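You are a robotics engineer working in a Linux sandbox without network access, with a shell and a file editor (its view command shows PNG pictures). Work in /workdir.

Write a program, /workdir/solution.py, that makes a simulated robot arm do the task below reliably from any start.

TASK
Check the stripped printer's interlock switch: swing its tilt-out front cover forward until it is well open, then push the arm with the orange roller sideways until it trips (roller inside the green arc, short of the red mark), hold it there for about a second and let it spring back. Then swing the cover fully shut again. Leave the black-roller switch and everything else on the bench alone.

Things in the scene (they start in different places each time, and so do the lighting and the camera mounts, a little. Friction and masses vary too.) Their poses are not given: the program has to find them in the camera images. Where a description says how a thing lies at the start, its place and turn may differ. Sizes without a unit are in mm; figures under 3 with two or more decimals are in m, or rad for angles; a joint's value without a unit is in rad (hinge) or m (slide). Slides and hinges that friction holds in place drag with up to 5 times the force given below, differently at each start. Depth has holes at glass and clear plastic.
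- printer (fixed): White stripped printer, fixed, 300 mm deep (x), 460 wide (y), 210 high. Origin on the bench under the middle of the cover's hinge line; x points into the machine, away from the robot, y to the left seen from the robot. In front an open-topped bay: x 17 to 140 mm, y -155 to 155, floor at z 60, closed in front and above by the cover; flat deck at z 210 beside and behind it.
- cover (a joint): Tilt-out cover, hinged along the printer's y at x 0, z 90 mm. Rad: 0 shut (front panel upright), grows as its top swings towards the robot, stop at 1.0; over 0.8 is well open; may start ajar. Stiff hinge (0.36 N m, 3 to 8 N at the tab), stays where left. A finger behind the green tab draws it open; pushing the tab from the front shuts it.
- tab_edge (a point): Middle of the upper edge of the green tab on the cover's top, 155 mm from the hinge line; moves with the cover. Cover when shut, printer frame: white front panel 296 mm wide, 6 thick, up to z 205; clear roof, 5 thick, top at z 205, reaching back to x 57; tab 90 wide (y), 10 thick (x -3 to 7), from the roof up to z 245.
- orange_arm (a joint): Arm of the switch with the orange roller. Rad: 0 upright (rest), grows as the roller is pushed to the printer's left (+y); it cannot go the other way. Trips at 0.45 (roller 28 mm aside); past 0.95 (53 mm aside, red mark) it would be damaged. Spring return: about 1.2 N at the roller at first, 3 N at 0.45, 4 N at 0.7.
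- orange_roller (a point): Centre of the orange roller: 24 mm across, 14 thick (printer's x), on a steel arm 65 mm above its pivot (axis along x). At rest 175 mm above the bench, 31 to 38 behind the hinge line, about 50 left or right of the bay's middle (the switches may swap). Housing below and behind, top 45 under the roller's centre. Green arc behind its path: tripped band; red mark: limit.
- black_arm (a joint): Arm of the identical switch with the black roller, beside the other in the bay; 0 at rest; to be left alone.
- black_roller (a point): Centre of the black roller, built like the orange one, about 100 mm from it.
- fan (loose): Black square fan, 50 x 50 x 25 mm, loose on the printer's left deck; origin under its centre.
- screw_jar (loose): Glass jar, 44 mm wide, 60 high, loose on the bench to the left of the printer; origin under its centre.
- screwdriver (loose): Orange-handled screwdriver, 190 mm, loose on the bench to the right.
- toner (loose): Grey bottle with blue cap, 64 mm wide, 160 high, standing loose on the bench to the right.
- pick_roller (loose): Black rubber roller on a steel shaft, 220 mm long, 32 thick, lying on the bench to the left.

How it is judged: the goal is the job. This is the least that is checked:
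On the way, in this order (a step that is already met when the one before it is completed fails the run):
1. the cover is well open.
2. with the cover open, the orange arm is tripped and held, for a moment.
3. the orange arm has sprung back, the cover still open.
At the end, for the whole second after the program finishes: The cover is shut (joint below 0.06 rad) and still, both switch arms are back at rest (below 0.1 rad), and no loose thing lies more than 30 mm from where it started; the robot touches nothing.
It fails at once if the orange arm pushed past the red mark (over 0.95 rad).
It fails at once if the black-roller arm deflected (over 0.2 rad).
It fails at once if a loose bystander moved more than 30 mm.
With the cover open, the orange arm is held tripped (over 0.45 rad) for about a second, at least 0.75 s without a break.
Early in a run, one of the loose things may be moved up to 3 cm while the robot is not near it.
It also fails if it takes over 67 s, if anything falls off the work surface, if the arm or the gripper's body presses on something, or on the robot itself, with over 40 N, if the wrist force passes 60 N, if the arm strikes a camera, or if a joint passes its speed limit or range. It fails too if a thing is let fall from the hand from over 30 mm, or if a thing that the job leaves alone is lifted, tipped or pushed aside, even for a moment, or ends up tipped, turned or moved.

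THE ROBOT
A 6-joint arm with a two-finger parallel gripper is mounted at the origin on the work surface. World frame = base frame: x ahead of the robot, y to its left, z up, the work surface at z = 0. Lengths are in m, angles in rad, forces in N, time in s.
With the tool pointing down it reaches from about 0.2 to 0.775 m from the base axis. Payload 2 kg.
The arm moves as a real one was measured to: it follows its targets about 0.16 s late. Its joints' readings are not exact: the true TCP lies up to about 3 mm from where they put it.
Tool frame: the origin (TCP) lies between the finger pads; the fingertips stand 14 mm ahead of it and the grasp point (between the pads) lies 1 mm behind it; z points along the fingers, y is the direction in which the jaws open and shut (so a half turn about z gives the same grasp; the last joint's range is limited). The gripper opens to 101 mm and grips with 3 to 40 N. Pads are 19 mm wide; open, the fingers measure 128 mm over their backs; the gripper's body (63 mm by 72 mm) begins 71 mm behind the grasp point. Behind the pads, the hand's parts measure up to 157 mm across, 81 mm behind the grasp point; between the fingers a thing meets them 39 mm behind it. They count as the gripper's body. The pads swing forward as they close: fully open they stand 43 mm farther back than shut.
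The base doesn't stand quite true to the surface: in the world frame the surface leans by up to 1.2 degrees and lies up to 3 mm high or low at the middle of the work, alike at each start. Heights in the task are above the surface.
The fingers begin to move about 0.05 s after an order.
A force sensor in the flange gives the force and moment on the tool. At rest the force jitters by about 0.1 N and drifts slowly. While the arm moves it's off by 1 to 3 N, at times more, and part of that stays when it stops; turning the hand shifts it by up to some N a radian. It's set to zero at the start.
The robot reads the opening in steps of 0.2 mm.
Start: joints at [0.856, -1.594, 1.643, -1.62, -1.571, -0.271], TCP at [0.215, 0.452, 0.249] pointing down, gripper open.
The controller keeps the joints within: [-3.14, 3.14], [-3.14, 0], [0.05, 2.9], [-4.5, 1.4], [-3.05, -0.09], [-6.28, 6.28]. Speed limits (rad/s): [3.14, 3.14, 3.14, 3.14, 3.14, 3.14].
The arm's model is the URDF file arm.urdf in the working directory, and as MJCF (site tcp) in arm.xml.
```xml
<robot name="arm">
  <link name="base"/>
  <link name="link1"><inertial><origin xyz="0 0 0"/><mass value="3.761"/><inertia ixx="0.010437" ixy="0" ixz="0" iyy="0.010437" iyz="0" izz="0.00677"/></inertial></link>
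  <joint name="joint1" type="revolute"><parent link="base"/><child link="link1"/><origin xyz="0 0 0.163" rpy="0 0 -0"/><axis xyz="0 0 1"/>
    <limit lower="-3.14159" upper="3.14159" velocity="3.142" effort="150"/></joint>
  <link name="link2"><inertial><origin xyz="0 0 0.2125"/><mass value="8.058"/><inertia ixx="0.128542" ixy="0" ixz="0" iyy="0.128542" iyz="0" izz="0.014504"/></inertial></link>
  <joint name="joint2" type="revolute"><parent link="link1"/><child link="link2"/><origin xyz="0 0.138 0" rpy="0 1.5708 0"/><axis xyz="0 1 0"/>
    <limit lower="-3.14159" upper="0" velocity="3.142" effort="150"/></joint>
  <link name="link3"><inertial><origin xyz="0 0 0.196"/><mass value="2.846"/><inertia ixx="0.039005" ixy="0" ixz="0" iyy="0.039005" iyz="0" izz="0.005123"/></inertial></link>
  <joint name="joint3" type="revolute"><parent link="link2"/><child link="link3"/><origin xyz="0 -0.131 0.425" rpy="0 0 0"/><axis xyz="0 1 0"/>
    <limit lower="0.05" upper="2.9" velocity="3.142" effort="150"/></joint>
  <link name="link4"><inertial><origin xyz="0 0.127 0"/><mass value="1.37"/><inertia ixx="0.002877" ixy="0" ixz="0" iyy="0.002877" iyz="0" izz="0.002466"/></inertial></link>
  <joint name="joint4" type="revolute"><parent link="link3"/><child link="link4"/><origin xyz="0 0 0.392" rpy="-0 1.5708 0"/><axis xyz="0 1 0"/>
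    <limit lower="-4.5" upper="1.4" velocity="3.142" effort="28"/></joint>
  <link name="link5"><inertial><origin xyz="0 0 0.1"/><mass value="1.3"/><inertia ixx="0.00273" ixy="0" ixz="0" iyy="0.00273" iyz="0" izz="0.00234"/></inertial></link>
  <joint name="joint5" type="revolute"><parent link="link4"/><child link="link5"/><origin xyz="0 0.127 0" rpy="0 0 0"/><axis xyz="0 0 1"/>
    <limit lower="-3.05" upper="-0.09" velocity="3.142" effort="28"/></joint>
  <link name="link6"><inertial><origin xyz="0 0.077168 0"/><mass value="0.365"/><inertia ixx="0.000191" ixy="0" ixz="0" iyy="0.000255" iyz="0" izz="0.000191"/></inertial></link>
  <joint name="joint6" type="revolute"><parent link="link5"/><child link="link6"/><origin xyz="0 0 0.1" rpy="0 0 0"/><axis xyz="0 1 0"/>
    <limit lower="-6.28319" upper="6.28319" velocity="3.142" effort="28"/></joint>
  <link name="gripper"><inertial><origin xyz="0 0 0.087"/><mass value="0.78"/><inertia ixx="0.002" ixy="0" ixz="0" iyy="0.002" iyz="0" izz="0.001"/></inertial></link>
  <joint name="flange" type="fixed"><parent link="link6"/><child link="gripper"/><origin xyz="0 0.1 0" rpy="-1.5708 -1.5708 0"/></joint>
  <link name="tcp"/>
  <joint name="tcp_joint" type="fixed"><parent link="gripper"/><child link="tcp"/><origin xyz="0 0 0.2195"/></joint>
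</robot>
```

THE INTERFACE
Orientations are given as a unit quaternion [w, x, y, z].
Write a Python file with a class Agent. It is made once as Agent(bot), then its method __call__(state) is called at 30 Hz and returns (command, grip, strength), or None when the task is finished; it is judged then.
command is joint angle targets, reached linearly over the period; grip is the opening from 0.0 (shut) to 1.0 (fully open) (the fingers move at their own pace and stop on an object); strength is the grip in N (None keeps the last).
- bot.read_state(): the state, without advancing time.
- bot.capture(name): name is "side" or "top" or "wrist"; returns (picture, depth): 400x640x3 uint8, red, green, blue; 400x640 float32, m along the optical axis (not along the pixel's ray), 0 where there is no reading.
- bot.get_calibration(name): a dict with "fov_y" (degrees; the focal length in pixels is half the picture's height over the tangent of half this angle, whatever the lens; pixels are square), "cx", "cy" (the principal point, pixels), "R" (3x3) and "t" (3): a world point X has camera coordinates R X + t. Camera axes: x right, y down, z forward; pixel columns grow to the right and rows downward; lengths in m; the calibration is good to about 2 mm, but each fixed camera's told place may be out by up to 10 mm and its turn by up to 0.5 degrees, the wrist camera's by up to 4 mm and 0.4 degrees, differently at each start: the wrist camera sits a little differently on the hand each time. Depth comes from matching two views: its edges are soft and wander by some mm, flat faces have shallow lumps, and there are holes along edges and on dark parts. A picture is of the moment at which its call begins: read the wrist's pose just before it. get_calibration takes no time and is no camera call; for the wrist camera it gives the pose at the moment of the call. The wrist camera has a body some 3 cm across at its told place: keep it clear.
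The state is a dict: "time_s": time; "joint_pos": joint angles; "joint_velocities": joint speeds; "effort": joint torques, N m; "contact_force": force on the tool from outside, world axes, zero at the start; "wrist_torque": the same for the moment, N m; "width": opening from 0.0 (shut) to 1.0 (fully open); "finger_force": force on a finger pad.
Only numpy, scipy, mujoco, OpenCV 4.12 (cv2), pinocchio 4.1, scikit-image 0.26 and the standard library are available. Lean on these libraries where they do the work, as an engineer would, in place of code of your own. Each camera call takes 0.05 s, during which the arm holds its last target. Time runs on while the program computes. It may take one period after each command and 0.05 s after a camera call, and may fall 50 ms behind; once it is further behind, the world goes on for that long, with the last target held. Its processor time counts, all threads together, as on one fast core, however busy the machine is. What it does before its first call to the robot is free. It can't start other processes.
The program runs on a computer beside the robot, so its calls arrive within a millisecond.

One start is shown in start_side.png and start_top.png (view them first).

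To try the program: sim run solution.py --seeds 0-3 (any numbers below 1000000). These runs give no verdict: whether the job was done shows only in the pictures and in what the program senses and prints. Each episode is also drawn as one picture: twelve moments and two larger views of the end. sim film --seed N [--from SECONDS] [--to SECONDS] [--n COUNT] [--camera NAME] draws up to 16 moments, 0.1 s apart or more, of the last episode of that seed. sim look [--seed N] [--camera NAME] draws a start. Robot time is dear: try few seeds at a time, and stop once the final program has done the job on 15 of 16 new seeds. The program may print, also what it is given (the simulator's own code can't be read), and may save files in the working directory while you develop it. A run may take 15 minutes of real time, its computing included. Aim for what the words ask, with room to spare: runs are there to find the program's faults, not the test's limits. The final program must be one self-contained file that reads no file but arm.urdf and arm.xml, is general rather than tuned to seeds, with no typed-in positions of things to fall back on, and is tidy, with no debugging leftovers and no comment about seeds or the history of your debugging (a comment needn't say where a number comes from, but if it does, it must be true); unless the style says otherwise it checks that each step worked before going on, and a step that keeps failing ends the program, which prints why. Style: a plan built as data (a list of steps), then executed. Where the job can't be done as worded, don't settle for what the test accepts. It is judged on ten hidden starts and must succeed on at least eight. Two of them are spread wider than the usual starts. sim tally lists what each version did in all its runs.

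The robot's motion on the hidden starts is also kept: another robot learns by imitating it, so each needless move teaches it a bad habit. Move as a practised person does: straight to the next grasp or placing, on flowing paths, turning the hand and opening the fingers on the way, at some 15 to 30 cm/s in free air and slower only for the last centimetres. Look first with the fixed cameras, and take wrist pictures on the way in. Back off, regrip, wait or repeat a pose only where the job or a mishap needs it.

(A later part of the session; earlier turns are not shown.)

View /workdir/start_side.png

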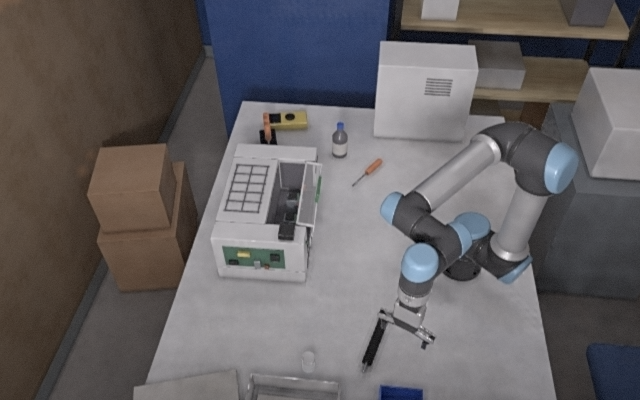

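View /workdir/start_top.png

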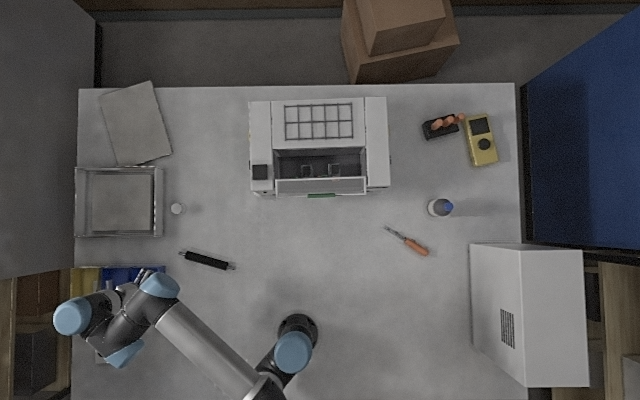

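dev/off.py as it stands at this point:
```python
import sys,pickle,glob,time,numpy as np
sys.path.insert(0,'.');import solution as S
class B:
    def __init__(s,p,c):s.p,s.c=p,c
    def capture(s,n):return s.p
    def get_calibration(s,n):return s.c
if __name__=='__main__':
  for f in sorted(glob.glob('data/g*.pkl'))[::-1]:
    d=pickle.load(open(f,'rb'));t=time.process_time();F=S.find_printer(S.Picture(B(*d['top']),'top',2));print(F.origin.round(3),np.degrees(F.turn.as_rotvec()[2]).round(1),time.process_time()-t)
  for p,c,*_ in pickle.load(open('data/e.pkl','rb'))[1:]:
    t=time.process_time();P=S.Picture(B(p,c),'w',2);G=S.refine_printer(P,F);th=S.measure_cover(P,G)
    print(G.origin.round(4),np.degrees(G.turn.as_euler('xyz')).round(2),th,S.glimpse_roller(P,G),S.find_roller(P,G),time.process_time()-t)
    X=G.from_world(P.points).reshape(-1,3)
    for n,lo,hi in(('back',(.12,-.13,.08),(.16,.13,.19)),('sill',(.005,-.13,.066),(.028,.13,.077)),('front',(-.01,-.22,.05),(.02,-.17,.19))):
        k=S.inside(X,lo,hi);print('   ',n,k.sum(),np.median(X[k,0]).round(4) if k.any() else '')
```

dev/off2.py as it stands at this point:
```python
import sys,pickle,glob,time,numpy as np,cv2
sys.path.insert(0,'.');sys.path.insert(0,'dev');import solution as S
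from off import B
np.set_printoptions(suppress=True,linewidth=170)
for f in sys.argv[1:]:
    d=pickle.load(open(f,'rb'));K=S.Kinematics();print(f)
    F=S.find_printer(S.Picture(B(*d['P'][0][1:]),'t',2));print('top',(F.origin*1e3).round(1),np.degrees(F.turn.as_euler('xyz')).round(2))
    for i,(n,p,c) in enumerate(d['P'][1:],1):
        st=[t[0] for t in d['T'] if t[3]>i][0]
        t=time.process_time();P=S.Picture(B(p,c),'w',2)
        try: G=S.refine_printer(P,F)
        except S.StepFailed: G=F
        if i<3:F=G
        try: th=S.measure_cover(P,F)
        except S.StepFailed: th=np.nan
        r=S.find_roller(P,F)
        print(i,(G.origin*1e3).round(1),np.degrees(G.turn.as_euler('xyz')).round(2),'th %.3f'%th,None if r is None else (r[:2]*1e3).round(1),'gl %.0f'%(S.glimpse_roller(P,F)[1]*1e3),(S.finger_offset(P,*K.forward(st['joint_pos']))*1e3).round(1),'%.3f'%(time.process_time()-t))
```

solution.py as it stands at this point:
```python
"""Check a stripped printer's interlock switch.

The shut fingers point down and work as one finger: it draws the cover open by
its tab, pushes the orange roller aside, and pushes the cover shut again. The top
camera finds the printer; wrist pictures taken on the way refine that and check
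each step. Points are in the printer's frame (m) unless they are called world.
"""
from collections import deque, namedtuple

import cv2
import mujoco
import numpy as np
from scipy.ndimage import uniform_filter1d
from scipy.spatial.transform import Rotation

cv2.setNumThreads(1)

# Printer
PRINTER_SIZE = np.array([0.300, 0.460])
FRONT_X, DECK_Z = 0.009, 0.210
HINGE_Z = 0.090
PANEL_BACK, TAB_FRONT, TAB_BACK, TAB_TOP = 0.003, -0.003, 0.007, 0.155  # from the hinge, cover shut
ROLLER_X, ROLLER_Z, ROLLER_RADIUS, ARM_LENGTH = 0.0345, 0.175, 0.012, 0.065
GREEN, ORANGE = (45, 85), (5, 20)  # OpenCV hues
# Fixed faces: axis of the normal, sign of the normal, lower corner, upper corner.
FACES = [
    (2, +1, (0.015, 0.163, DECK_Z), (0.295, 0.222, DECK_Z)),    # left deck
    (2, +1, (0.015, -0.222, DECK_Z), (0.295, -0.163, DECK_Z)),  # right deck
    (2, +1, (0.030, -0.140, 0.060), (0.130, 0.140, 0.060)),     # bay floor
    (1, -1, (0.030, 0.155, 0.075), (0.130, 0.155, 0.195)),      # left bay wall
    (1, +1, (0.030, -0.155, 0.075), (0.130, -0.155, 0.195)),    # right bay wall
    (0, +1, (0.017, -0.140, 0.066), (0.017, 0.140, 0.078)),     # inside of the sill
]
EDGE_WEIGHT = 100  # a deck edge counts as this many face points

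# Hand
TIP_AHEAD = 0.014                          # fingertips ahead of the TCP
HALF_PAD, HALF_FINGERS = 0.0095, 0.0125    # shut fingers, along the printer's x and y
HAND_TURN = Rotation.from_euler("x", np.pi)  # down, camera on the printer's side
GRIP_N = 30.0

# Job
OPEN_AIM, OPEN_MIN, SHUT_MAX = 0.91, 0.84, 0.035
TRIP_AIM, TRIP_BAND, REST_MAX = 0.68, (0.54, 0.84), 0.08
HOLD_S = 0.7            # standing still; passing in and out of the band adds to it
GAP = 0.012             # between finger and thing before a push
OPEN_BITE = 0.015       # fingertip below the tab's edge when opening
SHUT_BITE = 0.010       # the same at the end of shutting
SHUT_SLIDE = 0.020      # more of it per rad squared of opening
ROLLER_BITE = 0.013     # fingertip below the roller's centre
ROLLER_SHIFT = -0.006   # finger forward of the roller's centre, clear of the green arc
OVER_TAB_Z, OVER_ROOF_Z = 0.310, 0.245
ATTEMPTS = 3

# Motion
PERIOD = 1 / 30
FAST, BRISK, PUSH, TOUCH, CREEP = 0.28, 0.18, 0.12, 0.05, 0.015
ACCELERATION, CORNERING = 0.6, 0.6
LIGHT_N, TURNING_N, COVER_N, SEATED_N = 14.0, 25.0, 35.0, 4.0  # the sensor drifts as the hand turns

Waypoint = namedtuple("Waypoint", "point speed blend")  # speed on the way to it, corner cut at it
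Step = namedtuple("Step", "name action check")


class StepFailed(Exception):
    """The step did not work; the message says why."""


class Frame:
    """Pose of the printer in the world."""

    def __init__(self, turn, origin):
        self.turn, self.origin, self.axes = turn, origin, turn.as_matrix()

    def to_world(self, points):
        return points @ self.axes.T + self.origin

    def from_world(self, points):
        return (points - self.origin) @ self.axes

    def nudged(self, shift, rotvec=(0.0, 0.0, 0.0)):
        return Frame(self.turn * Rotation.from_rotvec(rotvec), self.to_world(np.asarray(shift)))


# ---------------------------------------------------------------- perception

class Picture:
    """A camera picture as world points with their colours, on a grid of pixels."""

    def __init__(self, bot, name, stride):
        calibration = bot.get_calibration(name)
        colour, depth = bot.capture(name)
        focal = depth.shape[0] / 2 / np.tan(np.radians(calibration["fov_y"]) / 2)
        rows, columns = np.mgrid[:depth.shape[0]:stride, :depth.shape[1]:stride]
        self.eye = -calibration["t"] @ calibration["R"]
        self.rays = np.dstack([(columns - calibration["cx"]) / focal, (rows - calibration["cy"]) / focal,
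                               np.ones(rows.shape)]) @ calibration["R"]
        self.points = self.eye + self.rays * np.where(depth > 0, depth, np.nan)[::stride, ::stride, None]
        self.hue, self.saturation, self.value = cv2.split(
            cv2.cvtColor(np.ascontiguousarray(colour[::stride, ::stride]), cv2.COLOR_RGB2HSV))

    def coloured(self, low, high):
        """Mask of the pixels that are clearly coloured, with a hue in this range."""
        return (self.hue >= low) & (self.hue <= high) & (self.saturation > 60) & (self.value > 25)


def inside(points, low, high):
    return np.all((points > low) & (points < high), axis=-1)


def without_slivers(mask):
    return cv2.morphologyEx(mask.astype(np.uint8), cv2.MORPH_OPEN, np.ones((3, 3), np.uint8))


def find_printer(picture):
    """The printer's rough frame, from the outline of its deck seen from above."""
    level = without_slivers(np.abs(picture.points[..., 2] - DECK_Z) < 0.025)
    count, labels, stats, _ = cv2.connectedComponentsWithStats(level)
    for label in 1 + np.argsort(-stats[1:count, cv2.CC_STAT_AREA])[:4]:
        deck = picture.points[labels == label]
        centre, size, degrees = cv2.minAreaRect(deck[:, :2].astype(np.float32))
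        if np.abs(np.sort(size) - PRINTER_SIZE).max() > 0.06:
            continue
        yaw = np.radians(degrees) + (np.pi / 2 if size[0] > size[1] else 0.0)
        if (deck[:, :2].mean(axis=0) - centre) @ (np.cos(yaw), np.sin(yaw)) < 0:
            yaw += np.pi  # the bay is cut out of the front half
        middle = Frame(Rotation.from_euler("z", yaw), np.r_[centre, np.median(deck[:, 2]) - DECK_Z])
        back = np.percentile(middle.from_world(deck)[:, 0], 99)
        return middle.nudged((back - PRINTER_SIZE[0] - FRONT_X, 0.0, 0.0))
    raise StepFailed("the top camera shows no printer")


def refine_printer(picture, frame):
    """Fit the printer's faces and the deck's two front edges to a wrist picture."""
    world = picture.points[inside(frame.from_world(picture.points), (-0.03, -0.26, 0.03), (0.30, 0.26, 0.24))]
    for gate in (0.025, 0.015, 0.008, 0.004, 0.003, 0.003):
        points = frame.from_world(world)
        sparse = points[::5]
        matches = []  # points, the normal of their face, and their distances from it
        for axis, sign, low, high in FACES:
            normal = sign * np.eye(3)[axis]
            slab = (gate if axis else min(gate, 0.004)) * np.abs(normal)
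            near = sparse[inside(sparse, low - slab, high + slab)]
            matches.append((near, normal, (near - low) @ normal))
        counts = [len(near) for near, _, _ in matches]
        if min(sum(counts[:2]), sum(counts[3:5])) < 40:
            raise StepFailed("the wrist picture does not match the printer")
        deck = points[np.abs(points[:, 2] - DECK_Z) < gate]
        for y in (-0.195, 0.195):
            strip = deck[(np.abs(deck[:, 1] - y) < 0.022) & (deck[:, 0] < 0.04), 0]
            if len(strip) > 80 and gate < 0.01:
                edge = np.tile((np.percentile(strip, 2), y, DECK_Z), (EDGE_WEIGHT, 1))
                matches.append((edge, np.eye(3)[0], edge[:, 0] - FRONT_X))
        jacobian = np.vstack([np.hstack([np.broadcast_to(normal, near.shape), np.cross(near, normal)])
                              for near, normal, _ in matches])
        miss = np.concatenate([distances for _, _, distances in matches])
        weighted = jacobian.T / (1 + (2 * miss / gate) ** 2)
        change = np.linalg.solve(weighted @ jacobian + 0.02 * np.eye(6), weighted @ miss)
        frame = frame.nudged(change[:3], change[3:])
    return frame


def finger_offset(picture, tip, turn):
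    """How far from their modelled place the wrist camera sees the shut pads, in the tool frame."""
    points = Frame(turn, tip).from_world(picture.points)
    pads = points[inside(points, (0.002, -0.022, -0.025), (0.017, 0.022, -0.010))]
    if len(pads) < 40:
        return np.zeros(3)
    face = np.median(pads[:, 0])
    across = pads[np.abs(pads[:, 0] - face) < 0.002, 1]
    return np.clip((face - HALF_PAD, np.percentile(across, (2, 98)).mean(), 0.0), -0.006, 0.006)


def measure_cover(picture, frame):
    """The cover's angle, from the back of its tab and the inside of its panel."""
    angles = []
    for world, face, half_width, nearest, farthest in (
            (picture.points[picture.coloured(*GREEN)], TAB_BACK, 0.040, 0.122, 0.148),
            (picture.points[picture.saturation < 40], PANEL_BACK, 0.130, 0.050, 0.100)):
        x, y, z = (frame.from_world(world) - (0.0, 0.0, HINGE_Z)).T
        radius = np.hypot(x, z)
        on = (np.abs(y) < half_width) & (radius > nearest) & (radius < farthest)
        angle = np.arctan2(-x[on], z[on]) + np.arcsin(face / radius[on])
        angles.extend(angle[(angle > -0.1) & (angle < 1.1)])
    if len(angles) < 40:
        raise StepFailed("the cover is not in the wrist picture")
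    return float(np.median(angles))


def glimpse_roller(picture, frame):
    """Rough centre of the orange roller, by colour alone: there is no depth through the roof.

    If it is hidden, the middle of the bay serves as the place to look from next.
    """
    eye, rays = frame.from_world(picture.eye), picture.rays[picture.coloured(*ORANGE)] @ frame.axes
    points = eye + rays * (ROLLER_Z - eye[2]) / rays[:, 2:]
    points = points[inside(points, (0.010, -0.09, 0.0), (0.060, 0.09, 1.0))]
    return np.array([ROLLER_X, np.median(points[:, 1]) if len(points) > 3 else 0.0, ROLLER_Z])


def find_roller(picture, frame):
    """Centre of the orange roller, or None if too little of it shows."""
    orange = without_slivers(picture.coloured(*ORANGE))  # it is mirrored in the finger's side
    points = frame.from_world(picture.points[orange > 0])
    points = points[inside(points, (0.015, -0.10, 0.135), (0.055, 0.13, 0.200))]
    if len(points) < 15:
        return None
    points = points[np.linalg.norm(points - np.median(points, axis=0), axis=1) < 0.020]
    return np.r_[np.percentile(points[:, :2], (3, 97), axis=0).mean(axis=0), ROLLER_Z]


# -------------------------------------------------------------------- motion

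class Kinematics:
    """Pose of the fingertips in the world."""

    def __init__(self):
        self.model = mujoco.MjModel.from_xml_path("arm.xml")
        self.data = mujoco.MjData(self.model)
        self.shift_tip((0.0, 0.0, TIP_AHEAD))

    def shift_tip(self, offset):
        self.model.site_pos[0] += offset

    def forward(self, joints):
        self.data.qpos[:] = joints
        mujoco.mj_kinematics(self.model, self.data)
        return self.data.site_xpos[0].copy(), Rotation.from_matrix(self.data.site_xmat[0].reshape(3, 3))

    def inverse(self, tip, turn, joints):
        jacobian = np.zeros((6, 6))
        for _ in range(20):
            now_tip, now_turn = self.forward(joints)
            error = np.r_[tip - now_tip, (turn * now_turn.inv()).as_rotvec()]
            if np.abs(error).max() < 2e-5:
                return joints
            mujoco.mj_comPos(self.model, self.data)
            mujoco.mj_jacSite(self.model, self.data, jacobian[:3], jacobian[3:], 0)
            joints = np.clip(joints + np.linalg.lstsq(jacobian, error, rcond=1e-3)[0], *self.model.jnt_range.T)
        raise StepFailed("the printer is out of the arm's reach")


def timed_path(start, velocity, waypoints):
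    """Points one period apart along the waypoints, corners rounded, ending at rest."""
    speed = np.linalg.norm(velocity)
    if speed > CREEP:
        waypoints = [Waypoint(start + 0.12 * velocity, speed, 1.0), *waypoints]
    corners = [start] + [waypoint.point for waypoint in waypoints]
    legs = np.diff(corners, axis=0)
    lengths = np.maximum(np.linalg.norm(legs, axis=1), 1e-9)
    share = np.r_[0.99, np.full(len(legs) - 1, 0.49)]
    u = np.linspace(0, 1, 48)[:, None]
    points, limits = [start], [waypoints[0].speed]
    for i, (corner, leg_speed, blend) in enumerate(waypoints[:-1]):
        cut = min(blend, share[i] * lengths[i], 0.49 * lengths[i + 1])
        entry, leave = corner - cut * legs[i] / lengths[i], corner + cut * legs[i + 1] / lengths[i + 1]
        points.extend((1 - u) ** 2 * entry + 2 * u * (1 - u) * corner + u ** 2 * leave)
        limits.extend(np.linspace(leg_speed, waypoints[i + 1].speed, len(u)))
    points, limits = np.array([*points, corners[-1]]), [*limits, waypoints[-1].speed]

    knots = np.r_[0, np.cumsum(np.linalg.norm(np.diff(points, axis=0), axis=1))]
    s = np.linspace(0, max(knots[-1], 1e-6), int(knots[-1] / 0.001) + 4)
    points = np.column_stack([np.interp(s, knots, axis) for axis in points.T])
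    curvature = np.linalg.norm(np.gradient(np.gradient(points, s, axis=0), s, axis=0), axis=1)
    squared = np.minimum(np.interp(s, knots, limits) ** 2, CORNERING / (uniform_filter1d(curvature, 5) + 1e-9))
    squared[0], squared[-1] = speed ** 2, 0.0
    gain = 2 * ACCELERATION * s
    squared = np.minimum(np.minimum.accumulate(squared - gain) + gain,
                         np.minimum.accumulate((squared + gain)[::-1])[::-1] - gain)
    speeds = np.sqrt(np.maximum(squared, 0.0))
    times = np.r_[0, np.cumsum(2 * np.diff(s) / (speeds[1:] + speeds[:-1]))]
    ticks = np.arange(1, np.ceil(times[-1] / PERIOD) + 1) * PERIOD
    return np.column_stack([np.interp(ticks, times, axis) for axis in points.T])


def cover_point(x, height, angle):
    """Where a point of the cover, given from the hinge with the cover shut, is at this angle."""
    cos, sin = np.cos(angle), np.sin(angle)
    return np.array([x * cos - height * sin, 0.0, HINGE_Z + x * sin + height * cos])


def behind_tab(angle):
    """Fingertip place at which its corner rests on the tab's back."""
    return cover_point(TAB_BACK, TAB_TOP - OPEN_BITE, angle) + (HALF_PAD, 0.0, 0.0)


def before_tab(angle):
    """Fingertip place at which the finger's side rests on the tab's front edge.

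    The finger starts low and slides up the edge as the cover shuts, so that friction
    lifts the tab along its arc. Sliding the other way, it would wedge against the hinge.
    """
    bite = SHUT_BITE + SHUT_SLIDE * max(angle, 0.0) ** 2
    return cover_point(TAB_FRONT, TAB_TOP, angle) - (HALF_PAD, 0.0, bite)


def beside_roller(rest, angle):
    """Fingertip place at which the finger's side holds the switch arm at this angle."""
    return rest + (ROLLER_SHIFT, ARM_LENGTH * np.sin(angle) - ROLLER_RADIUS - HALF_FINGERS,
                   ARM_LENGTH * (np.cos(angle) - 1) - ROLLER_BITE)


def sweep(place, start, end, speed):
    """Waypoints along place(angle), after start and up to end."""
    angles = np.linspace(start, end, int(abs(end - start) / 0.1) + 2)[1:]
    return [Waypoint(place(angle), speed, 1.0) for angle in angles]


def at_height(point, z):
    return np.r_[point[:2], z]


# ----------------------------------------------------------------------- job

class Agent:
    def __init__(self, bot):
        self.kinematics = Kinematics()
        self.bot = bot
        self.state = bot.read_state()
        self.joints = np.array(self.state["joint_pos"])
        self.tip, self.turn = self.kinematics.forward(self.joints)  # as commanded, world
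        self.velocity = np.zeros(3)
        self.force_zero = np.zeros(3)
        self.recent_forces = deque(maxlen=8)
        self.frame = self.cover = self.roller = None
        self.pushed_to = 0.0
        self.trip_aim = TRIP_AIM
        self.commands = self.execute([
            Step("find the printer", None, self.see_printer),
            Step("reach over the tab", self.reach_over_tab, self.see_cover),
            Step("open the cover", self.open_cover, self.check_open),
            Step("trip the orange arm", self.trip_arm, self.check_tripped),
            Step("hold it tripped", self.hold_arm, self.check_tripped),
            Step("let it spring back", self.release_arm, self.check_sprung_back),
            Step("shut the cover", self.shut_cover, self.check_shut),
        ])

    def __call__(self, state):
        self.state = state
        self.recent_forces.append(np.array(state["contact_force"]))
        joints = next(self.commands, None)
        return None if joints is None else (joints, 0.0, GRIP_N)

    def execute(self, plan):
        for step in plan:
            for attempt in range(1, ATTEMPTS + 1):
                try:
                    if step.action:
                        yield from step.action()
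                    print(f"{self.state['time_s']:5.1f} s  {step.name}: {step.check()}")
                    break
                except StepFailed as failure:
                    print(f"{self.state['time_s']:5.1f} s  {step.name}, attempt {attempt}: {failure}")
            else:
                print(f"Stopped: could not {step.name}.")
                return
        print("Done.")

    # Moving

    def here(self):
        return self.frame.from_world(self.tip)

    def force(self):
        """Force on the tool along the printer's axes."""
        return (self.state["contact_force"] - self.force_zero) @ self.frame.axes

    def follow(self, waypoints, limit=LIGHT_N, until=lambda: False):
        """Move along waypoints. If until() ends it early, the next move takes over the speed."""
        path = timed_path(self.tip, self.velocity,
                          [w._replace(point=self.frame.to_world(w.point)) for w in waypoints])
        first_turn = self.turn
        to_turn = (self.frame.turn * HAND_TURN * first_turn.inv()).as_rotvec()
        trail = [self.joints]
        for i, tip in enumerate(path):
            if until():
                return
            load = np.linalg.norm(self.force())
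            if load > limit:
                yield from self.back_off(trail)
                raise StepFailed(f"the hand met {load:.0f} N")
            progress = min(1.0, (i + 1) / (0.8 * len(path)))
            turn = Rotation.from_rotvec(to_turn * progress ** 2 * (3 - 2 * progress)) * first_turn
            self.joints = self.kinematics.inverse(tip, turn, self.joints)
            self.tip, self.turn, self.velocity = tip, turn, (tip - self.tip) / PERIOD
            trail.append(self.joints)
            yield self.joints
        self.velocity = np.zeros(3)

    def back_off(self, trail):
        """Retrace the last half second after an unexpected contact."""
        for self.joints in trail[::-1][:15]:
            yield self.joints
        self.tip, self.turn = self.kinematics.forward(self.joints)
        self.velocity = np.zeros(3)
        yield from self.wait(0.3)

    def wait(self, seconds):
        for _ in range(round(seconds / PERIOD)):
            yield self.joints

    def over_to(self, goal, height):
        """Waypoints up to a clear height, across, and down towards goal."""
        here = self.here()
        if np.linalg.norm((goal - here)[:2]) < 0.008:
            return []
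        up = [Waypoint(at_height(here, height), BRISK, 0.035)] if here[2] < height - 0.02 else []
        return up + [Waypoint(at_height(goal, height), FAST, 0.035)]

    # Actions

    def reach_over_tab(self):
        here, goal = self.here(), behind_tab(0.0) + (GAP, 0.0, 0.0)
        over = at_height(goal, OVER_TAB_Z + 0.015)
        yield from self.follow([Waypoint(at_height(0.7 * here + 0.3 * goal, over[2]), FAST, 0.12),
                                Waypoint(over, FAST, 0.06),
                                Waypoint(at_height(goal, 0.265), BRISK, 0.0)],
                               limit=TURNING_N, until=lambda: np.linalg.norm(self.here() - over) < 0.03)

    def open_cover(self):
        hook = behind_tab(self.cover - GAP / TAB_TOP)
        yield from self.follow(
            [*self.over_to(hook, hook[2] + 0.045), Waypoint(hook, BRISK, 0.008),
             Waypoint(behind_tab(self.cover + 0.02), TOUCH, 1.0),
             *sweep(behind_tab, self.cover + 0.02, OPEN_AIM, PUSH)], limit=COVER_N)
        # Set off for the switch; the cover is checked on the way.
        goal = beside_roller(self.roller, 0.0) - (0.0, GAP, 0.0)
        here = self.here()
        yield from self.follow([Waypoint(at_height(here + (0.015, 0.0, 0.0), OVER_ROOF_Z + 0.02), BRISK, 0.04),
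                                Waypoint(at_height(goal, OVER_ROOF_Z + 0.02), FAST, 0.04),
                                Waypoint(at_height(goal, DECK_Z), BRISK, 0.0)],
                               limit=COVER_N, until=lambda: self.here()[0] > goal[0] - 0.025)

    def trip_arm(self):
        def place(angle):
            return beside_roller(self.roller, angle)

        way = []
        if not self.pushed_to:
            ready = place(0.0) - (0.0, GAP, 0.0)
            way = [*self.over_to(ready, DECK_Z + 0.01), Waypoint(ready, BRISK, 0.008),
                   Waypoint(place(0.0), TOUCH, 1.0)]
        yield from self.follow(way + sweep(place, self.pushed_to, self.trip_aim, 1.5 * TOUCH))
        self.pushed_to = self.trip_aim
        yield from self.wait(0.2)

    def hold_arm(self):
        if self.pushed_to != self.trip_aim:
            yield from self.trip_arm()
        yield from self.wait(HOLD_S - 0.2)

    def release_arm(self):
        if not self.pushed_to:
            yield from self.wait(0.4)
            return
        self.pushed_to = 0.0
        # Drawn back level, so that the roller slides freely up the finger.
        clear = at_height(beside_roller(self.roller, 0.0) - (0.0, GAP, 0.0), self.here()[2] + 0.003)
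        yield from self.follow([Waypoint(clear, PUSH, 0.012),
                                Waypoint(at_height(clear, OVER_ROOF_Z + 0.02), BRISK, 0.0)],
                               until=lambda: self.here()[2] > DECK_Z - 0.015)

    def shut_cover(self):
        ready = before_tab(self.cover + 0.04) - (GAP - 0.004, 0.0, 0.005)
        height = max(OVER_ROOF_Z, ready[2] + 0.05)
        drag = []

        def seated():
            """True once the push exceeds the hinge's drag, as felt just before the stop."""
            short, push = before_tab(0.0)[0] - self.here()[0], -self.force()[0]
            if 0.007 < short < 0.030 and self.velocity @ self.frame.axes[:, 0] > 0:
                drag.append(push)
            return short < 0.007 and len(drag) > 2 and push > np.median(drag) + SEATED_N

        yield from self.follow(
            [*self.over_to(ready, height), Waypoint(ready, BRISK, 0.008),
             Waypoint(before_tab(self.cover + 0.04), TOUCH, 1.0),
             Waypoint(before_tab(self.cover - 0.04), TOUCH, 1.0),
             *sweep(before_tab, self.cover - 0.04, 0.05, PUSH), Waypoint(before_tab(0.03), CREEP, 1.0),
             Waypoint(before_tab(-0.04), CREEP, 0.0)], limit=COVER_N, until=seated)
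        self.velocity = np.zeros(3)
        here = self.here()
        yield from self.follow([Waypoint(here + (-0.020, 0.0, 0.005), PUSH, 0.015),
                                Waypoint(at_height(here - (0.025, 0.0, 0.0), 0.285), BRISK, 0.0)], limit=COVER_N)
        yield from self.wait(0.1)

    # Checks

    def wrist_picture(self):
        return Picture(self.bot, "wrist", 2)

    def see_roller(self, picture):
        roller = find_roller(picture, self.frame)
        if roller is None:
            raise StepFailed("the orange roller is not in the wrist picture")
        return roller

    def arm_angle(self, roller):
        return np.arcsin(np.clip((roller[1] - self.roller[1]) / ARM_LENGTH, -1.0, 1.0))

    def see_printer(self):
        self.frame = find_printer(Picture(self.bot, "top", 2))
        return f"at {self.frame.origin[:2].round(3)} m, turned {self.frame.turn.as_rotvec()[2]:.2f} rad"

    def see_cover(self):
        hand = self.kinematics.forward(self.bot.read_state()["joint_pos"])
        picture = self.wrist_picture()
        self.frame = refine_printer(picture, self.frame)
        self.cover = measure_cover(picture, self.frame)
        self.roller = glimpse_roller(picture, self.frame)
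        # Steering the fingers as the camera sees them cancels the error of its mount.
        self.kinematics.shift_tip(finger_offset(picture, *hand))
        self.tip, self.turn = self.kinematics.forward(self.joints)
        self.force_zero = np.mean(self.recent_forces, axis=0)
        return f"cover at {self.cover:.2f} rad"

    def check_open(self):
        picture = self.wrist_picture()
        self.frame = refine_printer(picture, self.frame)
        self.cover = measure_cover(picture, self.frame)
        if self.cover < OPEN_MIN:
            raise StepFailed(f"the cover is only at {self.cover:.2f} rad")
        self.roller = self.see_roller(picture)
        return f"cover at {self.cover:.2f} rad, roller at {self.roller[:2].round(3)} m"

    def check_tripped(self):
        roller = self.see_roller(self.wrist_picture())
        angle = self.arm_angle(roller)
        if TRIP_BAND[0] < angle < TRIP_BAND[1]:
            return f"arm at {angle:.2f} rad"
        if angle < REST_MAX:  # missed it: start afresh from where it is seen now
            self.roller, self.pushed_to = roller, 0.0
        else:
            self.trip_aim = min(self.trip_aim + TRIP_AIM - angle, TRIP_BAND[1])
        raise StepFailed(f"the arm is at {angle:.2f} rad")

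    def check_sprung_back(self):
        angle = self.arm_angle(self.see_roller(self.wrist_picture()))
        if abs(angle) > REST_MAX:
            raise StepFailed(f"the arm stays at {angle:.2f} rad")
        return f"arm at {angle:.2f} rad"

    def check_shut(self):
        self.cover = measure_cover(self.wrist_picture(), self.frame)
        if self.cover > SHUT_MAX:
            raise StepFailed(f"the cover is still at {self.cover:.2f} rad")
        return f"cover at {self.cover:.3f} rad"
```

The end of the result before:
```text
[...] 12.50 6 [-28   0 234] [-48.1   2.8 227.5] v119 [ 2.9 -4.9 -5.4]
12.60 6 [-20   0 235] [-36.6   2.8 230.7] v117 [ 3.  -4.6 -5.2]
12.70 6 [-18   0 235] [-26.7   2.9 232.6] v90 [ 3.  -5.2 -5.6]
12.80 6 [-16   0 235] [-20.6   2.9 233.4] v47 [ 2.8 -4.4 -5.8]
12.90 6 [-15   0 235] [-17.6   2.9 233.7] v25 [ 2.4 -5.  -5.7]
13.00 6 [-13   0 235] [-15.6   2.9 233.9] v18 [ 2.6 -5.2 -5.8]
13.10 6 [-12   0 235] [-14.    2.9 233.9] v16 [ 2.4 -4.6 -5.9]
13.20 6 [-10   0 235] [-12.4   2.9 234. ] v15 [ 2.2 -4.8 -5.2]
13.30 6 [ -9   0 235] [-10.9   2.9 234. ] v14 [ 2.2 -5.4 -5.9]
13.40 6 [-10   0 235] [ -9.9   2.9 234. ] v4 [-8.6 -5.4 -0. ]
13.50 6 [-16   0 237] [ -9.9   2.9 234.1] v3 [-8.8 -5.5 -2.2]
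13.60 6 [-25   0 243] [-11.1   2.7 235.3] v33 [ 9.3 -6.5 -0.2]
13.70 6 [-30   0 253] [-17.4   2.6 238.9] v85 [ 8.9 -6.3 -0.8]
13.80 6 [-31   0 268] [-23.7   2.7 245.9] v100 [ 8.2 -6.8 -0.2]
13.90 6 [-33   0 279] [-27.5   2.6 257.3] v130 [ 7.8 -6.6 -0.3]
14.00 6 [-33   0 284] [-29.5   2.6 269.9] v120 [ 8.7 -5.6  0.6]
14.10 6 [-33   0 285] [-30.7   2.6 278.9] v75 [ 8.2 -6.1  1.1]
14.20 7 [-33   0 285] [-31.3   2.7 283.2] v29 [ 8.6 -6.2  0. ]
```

```bash
cd /workdir; python - <<'E'
s=open('solution.py').read()
def rep(a,b):
    global s
    assert s.count(a)==1,a
    s=s.replace(a,b)
a=s.index("def glimpse_roller");b=s.index("def find_roller")
s=s[:a]+'''def glimpse_roller(picture, frame):
    """Rough centre of the orange roller, or None. By colour alone: the roof gives no depth."""
    eye, rays = frame.from_world(picture.eye), picture.rays[picture.coloured(*ORANGE, 45)] @ frame.axes
    points = eye + rays * (ROLLER_Z - eye[2]) / rays[:, 2:]
    points = points[inside(points, (0.010, -0.08, 0.0), (0.060, 0.08, 1.0)) & (np.abs(points[:, 1]) > 0.025)]
    return np.array([ROLLER_X, np.median(points[:, 1]), ROLLER_Z]) if len(points) > 5 else None


'''+s[b:]
rep("def coloured(self, low, high):","def coloured(self, low, high, saturation=60):")
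rep("that are clearly coloured, with a hue in this range","with a hue in this range and at least this saturation")
rep("(self.saturation > 60)","(self.saturation > saturation)")
rep("picture.points[picture.saturation < 40]","picture.points.reshape(-1, 3)")
rep('''Step = namedtuple("Step", "name action check")''','''Step = namedtuple("Step", "name action check before_retry", defaults=[None])''')
rep("self.open_cover, self.check_open)","self.open_cover, self.check_open, self.look_again)")
rep("self.shut_cover, self.check_shut)","self.shut_cover, self.check_shut, self.look_again)")
rep('''                    if step.action:
''','''                    if attempt > 1 and step.before_retry:
                        yield from step.before_retry()
                    if step.action:
''')
rep("        self.frame = self.cover = self.roller = None\n        self.pushed_to = 0.0\n",'''        self.frame = self.cover = None
        self.roller = np.array([ROLLER_X, 0.0, ROLLER_Z])  # until it is seen, head for the bay's middle
        self.drag = []  # forces felt while the cover swings shut
        self.pushed_to = 0.0
''')
rep('''    def open_cover(self):
''','''    def look_again(self):
        view = at_height(behind_tab(0.0), OVER_TAB_Z)
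        yield from self.follow([*self.over_to(view, OVER_TAB_Z - 0.02), Waypoint(view, BRISK, 0.0)], limit=COVER_N)
        yield from self.wait(0.3)
        self.see_cover()

    def open_cover(self):
''')
rep('''        hook = behind_tab(self.cover - GAP / TAB_TOP)
''','''        start = min(self.cover, OPEN_MIN)
        hook = behind_tab(start - GAP / TAB_TOP)
''')
rep('''behind_tab(self.cover + 0.02), TOUCH''','''behind_tab(start + 0.02), TOUCH''')
rep('''behind_tab, self.cover + 0.02, OPEN''','''behind_tab, start + 0.02, OPEN''')
a=s.index("    def shut_cover");b=s.index("        self.velocity = np.zeros(3)\n        here = self.here()")
s=s[:a]+'''    def shut_cover(self):
        def seated():
            """True once the push exceeds the hinge's drag, as felt just before the stop."""
            short, push = before_tab(0.0)[0] - self.here()[0], -self.force()[0]
            if 0.007 < short < 0.030 < self.cover * TAB_TOP and self.here()[2] < HINGE_Z + TAB_TOP:
                self.drag.append(push)
            return short < 0.007 and self.here()[2] < HINGE_Z + TAB_TOP and (
                push > SEATED_N + (np.median(self.drag) if self.drag else MAX_DRAG_N))

        start = max(self.cover, 0.10)
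        ready = before_tab(start + 0.04) - (0.008, 0.0, 0.005)
        yield from self.follow([*self.over_to(ready, max(OVER_ROOF_Z, ready[2] + 0.05)),
                                Waypoint(ready, BRISK, 0.008)], limit=COVER_N)
'''+s[b:]
a=s.index("    def shut_cover");b=s.index("        self.velocity = np.zeros(3)\n        here = self.here()")
s=s[:a]+'''    def shut_cover(self):
        def seated():
            """True once the push exceeds the hinge's drag, as felt just before the stop."""
            short, push = before_tab(0.0)[0] - self.here()[0], -self.force()[0]
            if self.velocity @ self.frame.axes[:, 0] < 0.5 * CREEP:  # still on the way round the tab
                return False
            if 0.007 < short < 0.030 < self.cover * TAB_TOP:
                self.drag.append(push)
            return short < 0.007 and push > SEATED_N + (np.median(self.drag) if self.drag else MAX_DRAG_N)

        start = max(self.cover, 0.10)
        ready = before_tab(start + 0.04) - (0.008, 0.0, 0.005)
        yield from self.follow(
            [*self.over_to(ready, max(OVER_ROOF_Z, ready[2] + 0.05)), Waypoint(ready, BRISK, 0.008),
             Waypoint(before_tab(start + 0.04), TOUCH, 1.0), Waypoint(before_tab(start - 0.04), TOUCH, 1.0),
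             *sweep(before_tab, start - 0.04, 0.05, PUSH), Waypoint(before_tab(0.03), CREEP, 1.0),
             Waypoint(before_tab(-0.04), CREEP, 0.0)], limit=COVER_N, until=seated)
'''+s[b:]
rep("LIGHT_N, TURNING_N, COVER_N, SEATED_N = 14.0, 25.0, 35.0, 4.0  # the sensor drifts as the hand turns","""LIGHT_N, COVER_N = 14.0, 35.0  # force limits in free air or at the switch, and at the cover
TURNING_N = 25.0               # the same while the hand turns, which shifts the sensor
MAX_DRAG_N, SEATED_N = 12.0, 4.0""")
rep('''        self.frame = find_printer(Picture(self.bot, "top", 2))
''','''        picture = Picture(self.bot, "top", 1)
        self.frame = find_printer(picture)
        self.note_roller(picture)
''')
rep("        self.roller = glimpse_roller(picture, self.frame)\n","        self.note_roller(picture)\n")
rep('''    def see_roller(''','''    def note_roller(self, picture):
        roller = glimpse_roller(picture, self.frame)
        if roller is not None:
            self.roller = roller

    def see_roller(''')
open('solution.py','w').write(s)
E
python - <<'E'
import sys,pickle,glob,time,numpy as np
sys.path[:0]=['.','dev'];import solution as S;from off import B
for f in sorted(glob.glob('data/g*.pkl')):
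    d=pickle.load(open(f,'rb'));t=time.process_time();P=S.Picture(B(*d['top']),'top',1);F=S.find_printer(P);print(F.origin.round(3),np.degrees(F.turn.as_rotvec()[2]).round(1),S.glimpse_roller(P,F),round(time.process_time()-t,3))
E
sed -i "s/'gl %.0f'%(S.glimpse_roller(P,F)\[1\]\*1e3)/S.glimpse_roller(P,F)/; s/'t',2/'t',1/" dev/off2.py; python dev/off2.py data/r_* | grep -E '^(1|2|6|top)'
```

```text
[ 0.599 -0.045  0.006] -14.3 None 0.043
[ 0.551 -0.059  0.007] -41.7 None 0.036
[ 0.516 -0.016  0.001] 22.4 [ 0.0345     -0.05595452  0.175     ] 0.028
[ 0.543 -0.021  0.006] -14.9 None 0.024
[ 0.606  0.011 -0.002] -12.5 None 0.022
[ 0.54  -0.002 -0.002] 4.0 None 0.022
[ 0.486 -0.116  0.003] 2.8 [0.0345     0.05463095 0.175     ] 0.025
[0.613 0.094 0.004] 0.5 [ 0.0345     -0.05268859  0.175     ] 0.026
top [516.2 -16.1   0.9] [ 0.    0.   22.44]
1 [527.8 -23.8   1.1] [-0.78 -0.63 21.79] th 0.095 None [ 0.0345    -0.0586878  0.175    ] [-1.5 -1.   0. ] 0.032
2 [527.6 -25.1   1.8] [-0.51 -0.34 21.64] th 0.895 [ 35.8 -54.8] [ 0.0345     -0.05404033  0.175     ] [-1.4 -1.2  0. ] 0.033
6 [527.9 -26.2   0.7] [-0.69 -0.83 21.91] th -0.001 None [ 0.0345     -0.05620445  0.175     ] [-1.4 -1.2  0. ] 0.027
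top [550.7 -59.    6.5] [  0.     0.   -41.68]
1 [548.5 -71.8   2.8] [ -0.26  -1.9  -41.62] th 0.100 None [ 0.0345    -0.0550389  0.175    ] [-2.1  2.9  0. ] 0.032
2 [543.8 -72.8   3.7] [  0.1   -1.08 -41.8 ] th 0.897 [ 34.7 -46.1] [ 0.0345     -0.04577327  0.175     ] [-2.3  2.4  0. ] 0.033
6 [546.3 -76.1   2. ] [ -0.2   -2.37 -41.89] th -0.005 None [ 0.0345     -0.04815707  0.175     ] [-2.1  2.7  0. ] 0.027
top [542.6 -21.    5.5] [  0.     0.   -14.89]
1 [552.7 -20.7   3.4] [ -0.28  -1.47 -14.62] th 0.127 None [ 0.0345     -0.05531533  0.175     ] [1.  2.1 0. ] 0.030
2 [549.6 -23.6   4.6] [  0.08  -0.76 -14.9 ] th 0.890 [ 37.2 -52.3] [ 0.0345     -0.05097562  0.175     ] [0.9 1.8 0. ] 0.035
6 [552.3 -25.6   2.7] [ -0.28  -1.94 -14.56] th -0.005 None [ 0.0345     -0.05010684  0.175     ] [1.1 2.  0. ] 0.028
top [598.7 -45.5   6.2] [  0.     0.   -14.31]
1 [603.  -50.3   3.9] [ -0.11  -1.1  -13.93] th 0.156 [ 40.4 -47.5] [ 0.0345     -0.04742183  0.175     ] [-1.6  2.6  0. ] 0.031
2 [601.3 -52.5   4.9] [  0.13  -0.69 -14.21] th 0.891 [ 35.7 -44.4] [ 0.0345     -0.04378166  0.175     ] [-1.6  2.5  0. ] 0.032
6 [603.4 -53.8   3.3] [ -0.14  -1.53 -14.12] th -0.004 None [ 0.0345     -0.04540225  0.175     ] [-1.5  2.8  0. ] 0.028
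```

```bash
cd /workdir; python - <<'E'
s=open('solution.py').read()
def rep(a,b):
    global s
    assert s.count(a)==1,a
    s=s.replace(a,b)
rep("picture.rays[picture.coloured(*ORANGE, 45)]","picture.rays[picture.coloured(*PALE_ORANGE, 28)]")
rep("GREEN, ORANGE = (45, 85), (5, 20)  # OpenCV hues","GREEN, ORANGE, PALE_ORANGE = (45, 85), (5, 20), (2, 18)  # OpenCV hues; pale is through the roof")
open('solution.py','w').write(s)
E
python - <<'E'
import sys,pickle,glob,time,numpy as np
sys.path[:0]=['.','dev'];import solution as S;from off import B
for f in sorted(glob.glob('data/g*.pkl')):
    d=pickle.load(open(f,'rb'));P=S.Picture(B(*d['top']),'top',1);F=S.find_printer(P)
    eye,r=F.from_world(P.eye),P.rays@F.axes;X=eye+r*(.175-eye[2])/r[...,2:]
    k=S.inside(X,(.01,-.08,0),(.06,.08,1));out=[]
    for sat in (20,28,35,45):
        m=P.coloured(2,18,sat)&k;out.append((int((m&(X[...,1]<0)).sum()),int((m&(X[...,1]>0)).sum())))
    print(out,np.median(P.saturation[k]),S.glimpse_roller(P,F))
E
python dev/off2.py data/r_* | grep -E '^(1)'
```

```text
[(31, 0), (19, 0), (8, 0), (0, 0)] 5.0 [ 0.0345     -0.04644286  0.175     ]
[(47, 0), (34, 0), (18, 0), (0, 0)] 6.0 [ 0.0345     -0.05081952  0.175     ]
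[(55, 0), (41, 0), (32, 0), (10, 0)] 8.0 [ 0.0345     -0.05598047  0.175     ]
[(29, 0), (17, 0), (6, 0), (0, 0)] 5.0 [ 0.0345     -0.05661453  0.175     ]
[(35, 0), (23, 0), (13, 0), (2, 0)] 10.0 [ 0.0345     -0.05151757  0.175     ]
[(0, 49), (0, 30), (0, 15), (0, 3)] 6.0 [0.0345     0.04771327 0.175     ]
[(0, 56), (0, 44), (0, 28), (0, 11)] 6.0 [0.0345     0.05467409 0.175     ]
[(61, 0), (51, 0), (43, 0), (26, 0)] 13.0 [ 0.0345     -0.05241152  0.175     ]
1 [527.8 -23.8   1.1] [-0.78 -0.63 21.79] th 0.095 None [ 0.0345    -0.0577379  0.175    ] [-1.5 -1.   0. ] 0.033
1 [548.5 -71.8   2.8] [ -0.26  -1.9  -41.62] th 0.100 None [ 0.0345     -0.05264305  0.175     ] [-2.1  2.9  0. ] 0.031
1 [552.7 -20.7   3.4] [ -0.28  -1.47 -14.62] th 0.127 None [ 0.0345     -0.05537419  0.175     ] [1.  2.1 0. ] 0.031
1 [603.  -50.3   3.9] [ -0.11  -1.1  -13.93] th 0.156 [ 40.4 -47.5] [ 0.0345     -0.04758688  0.175     ] [-1.6  2.6  0. ] 0.032
```

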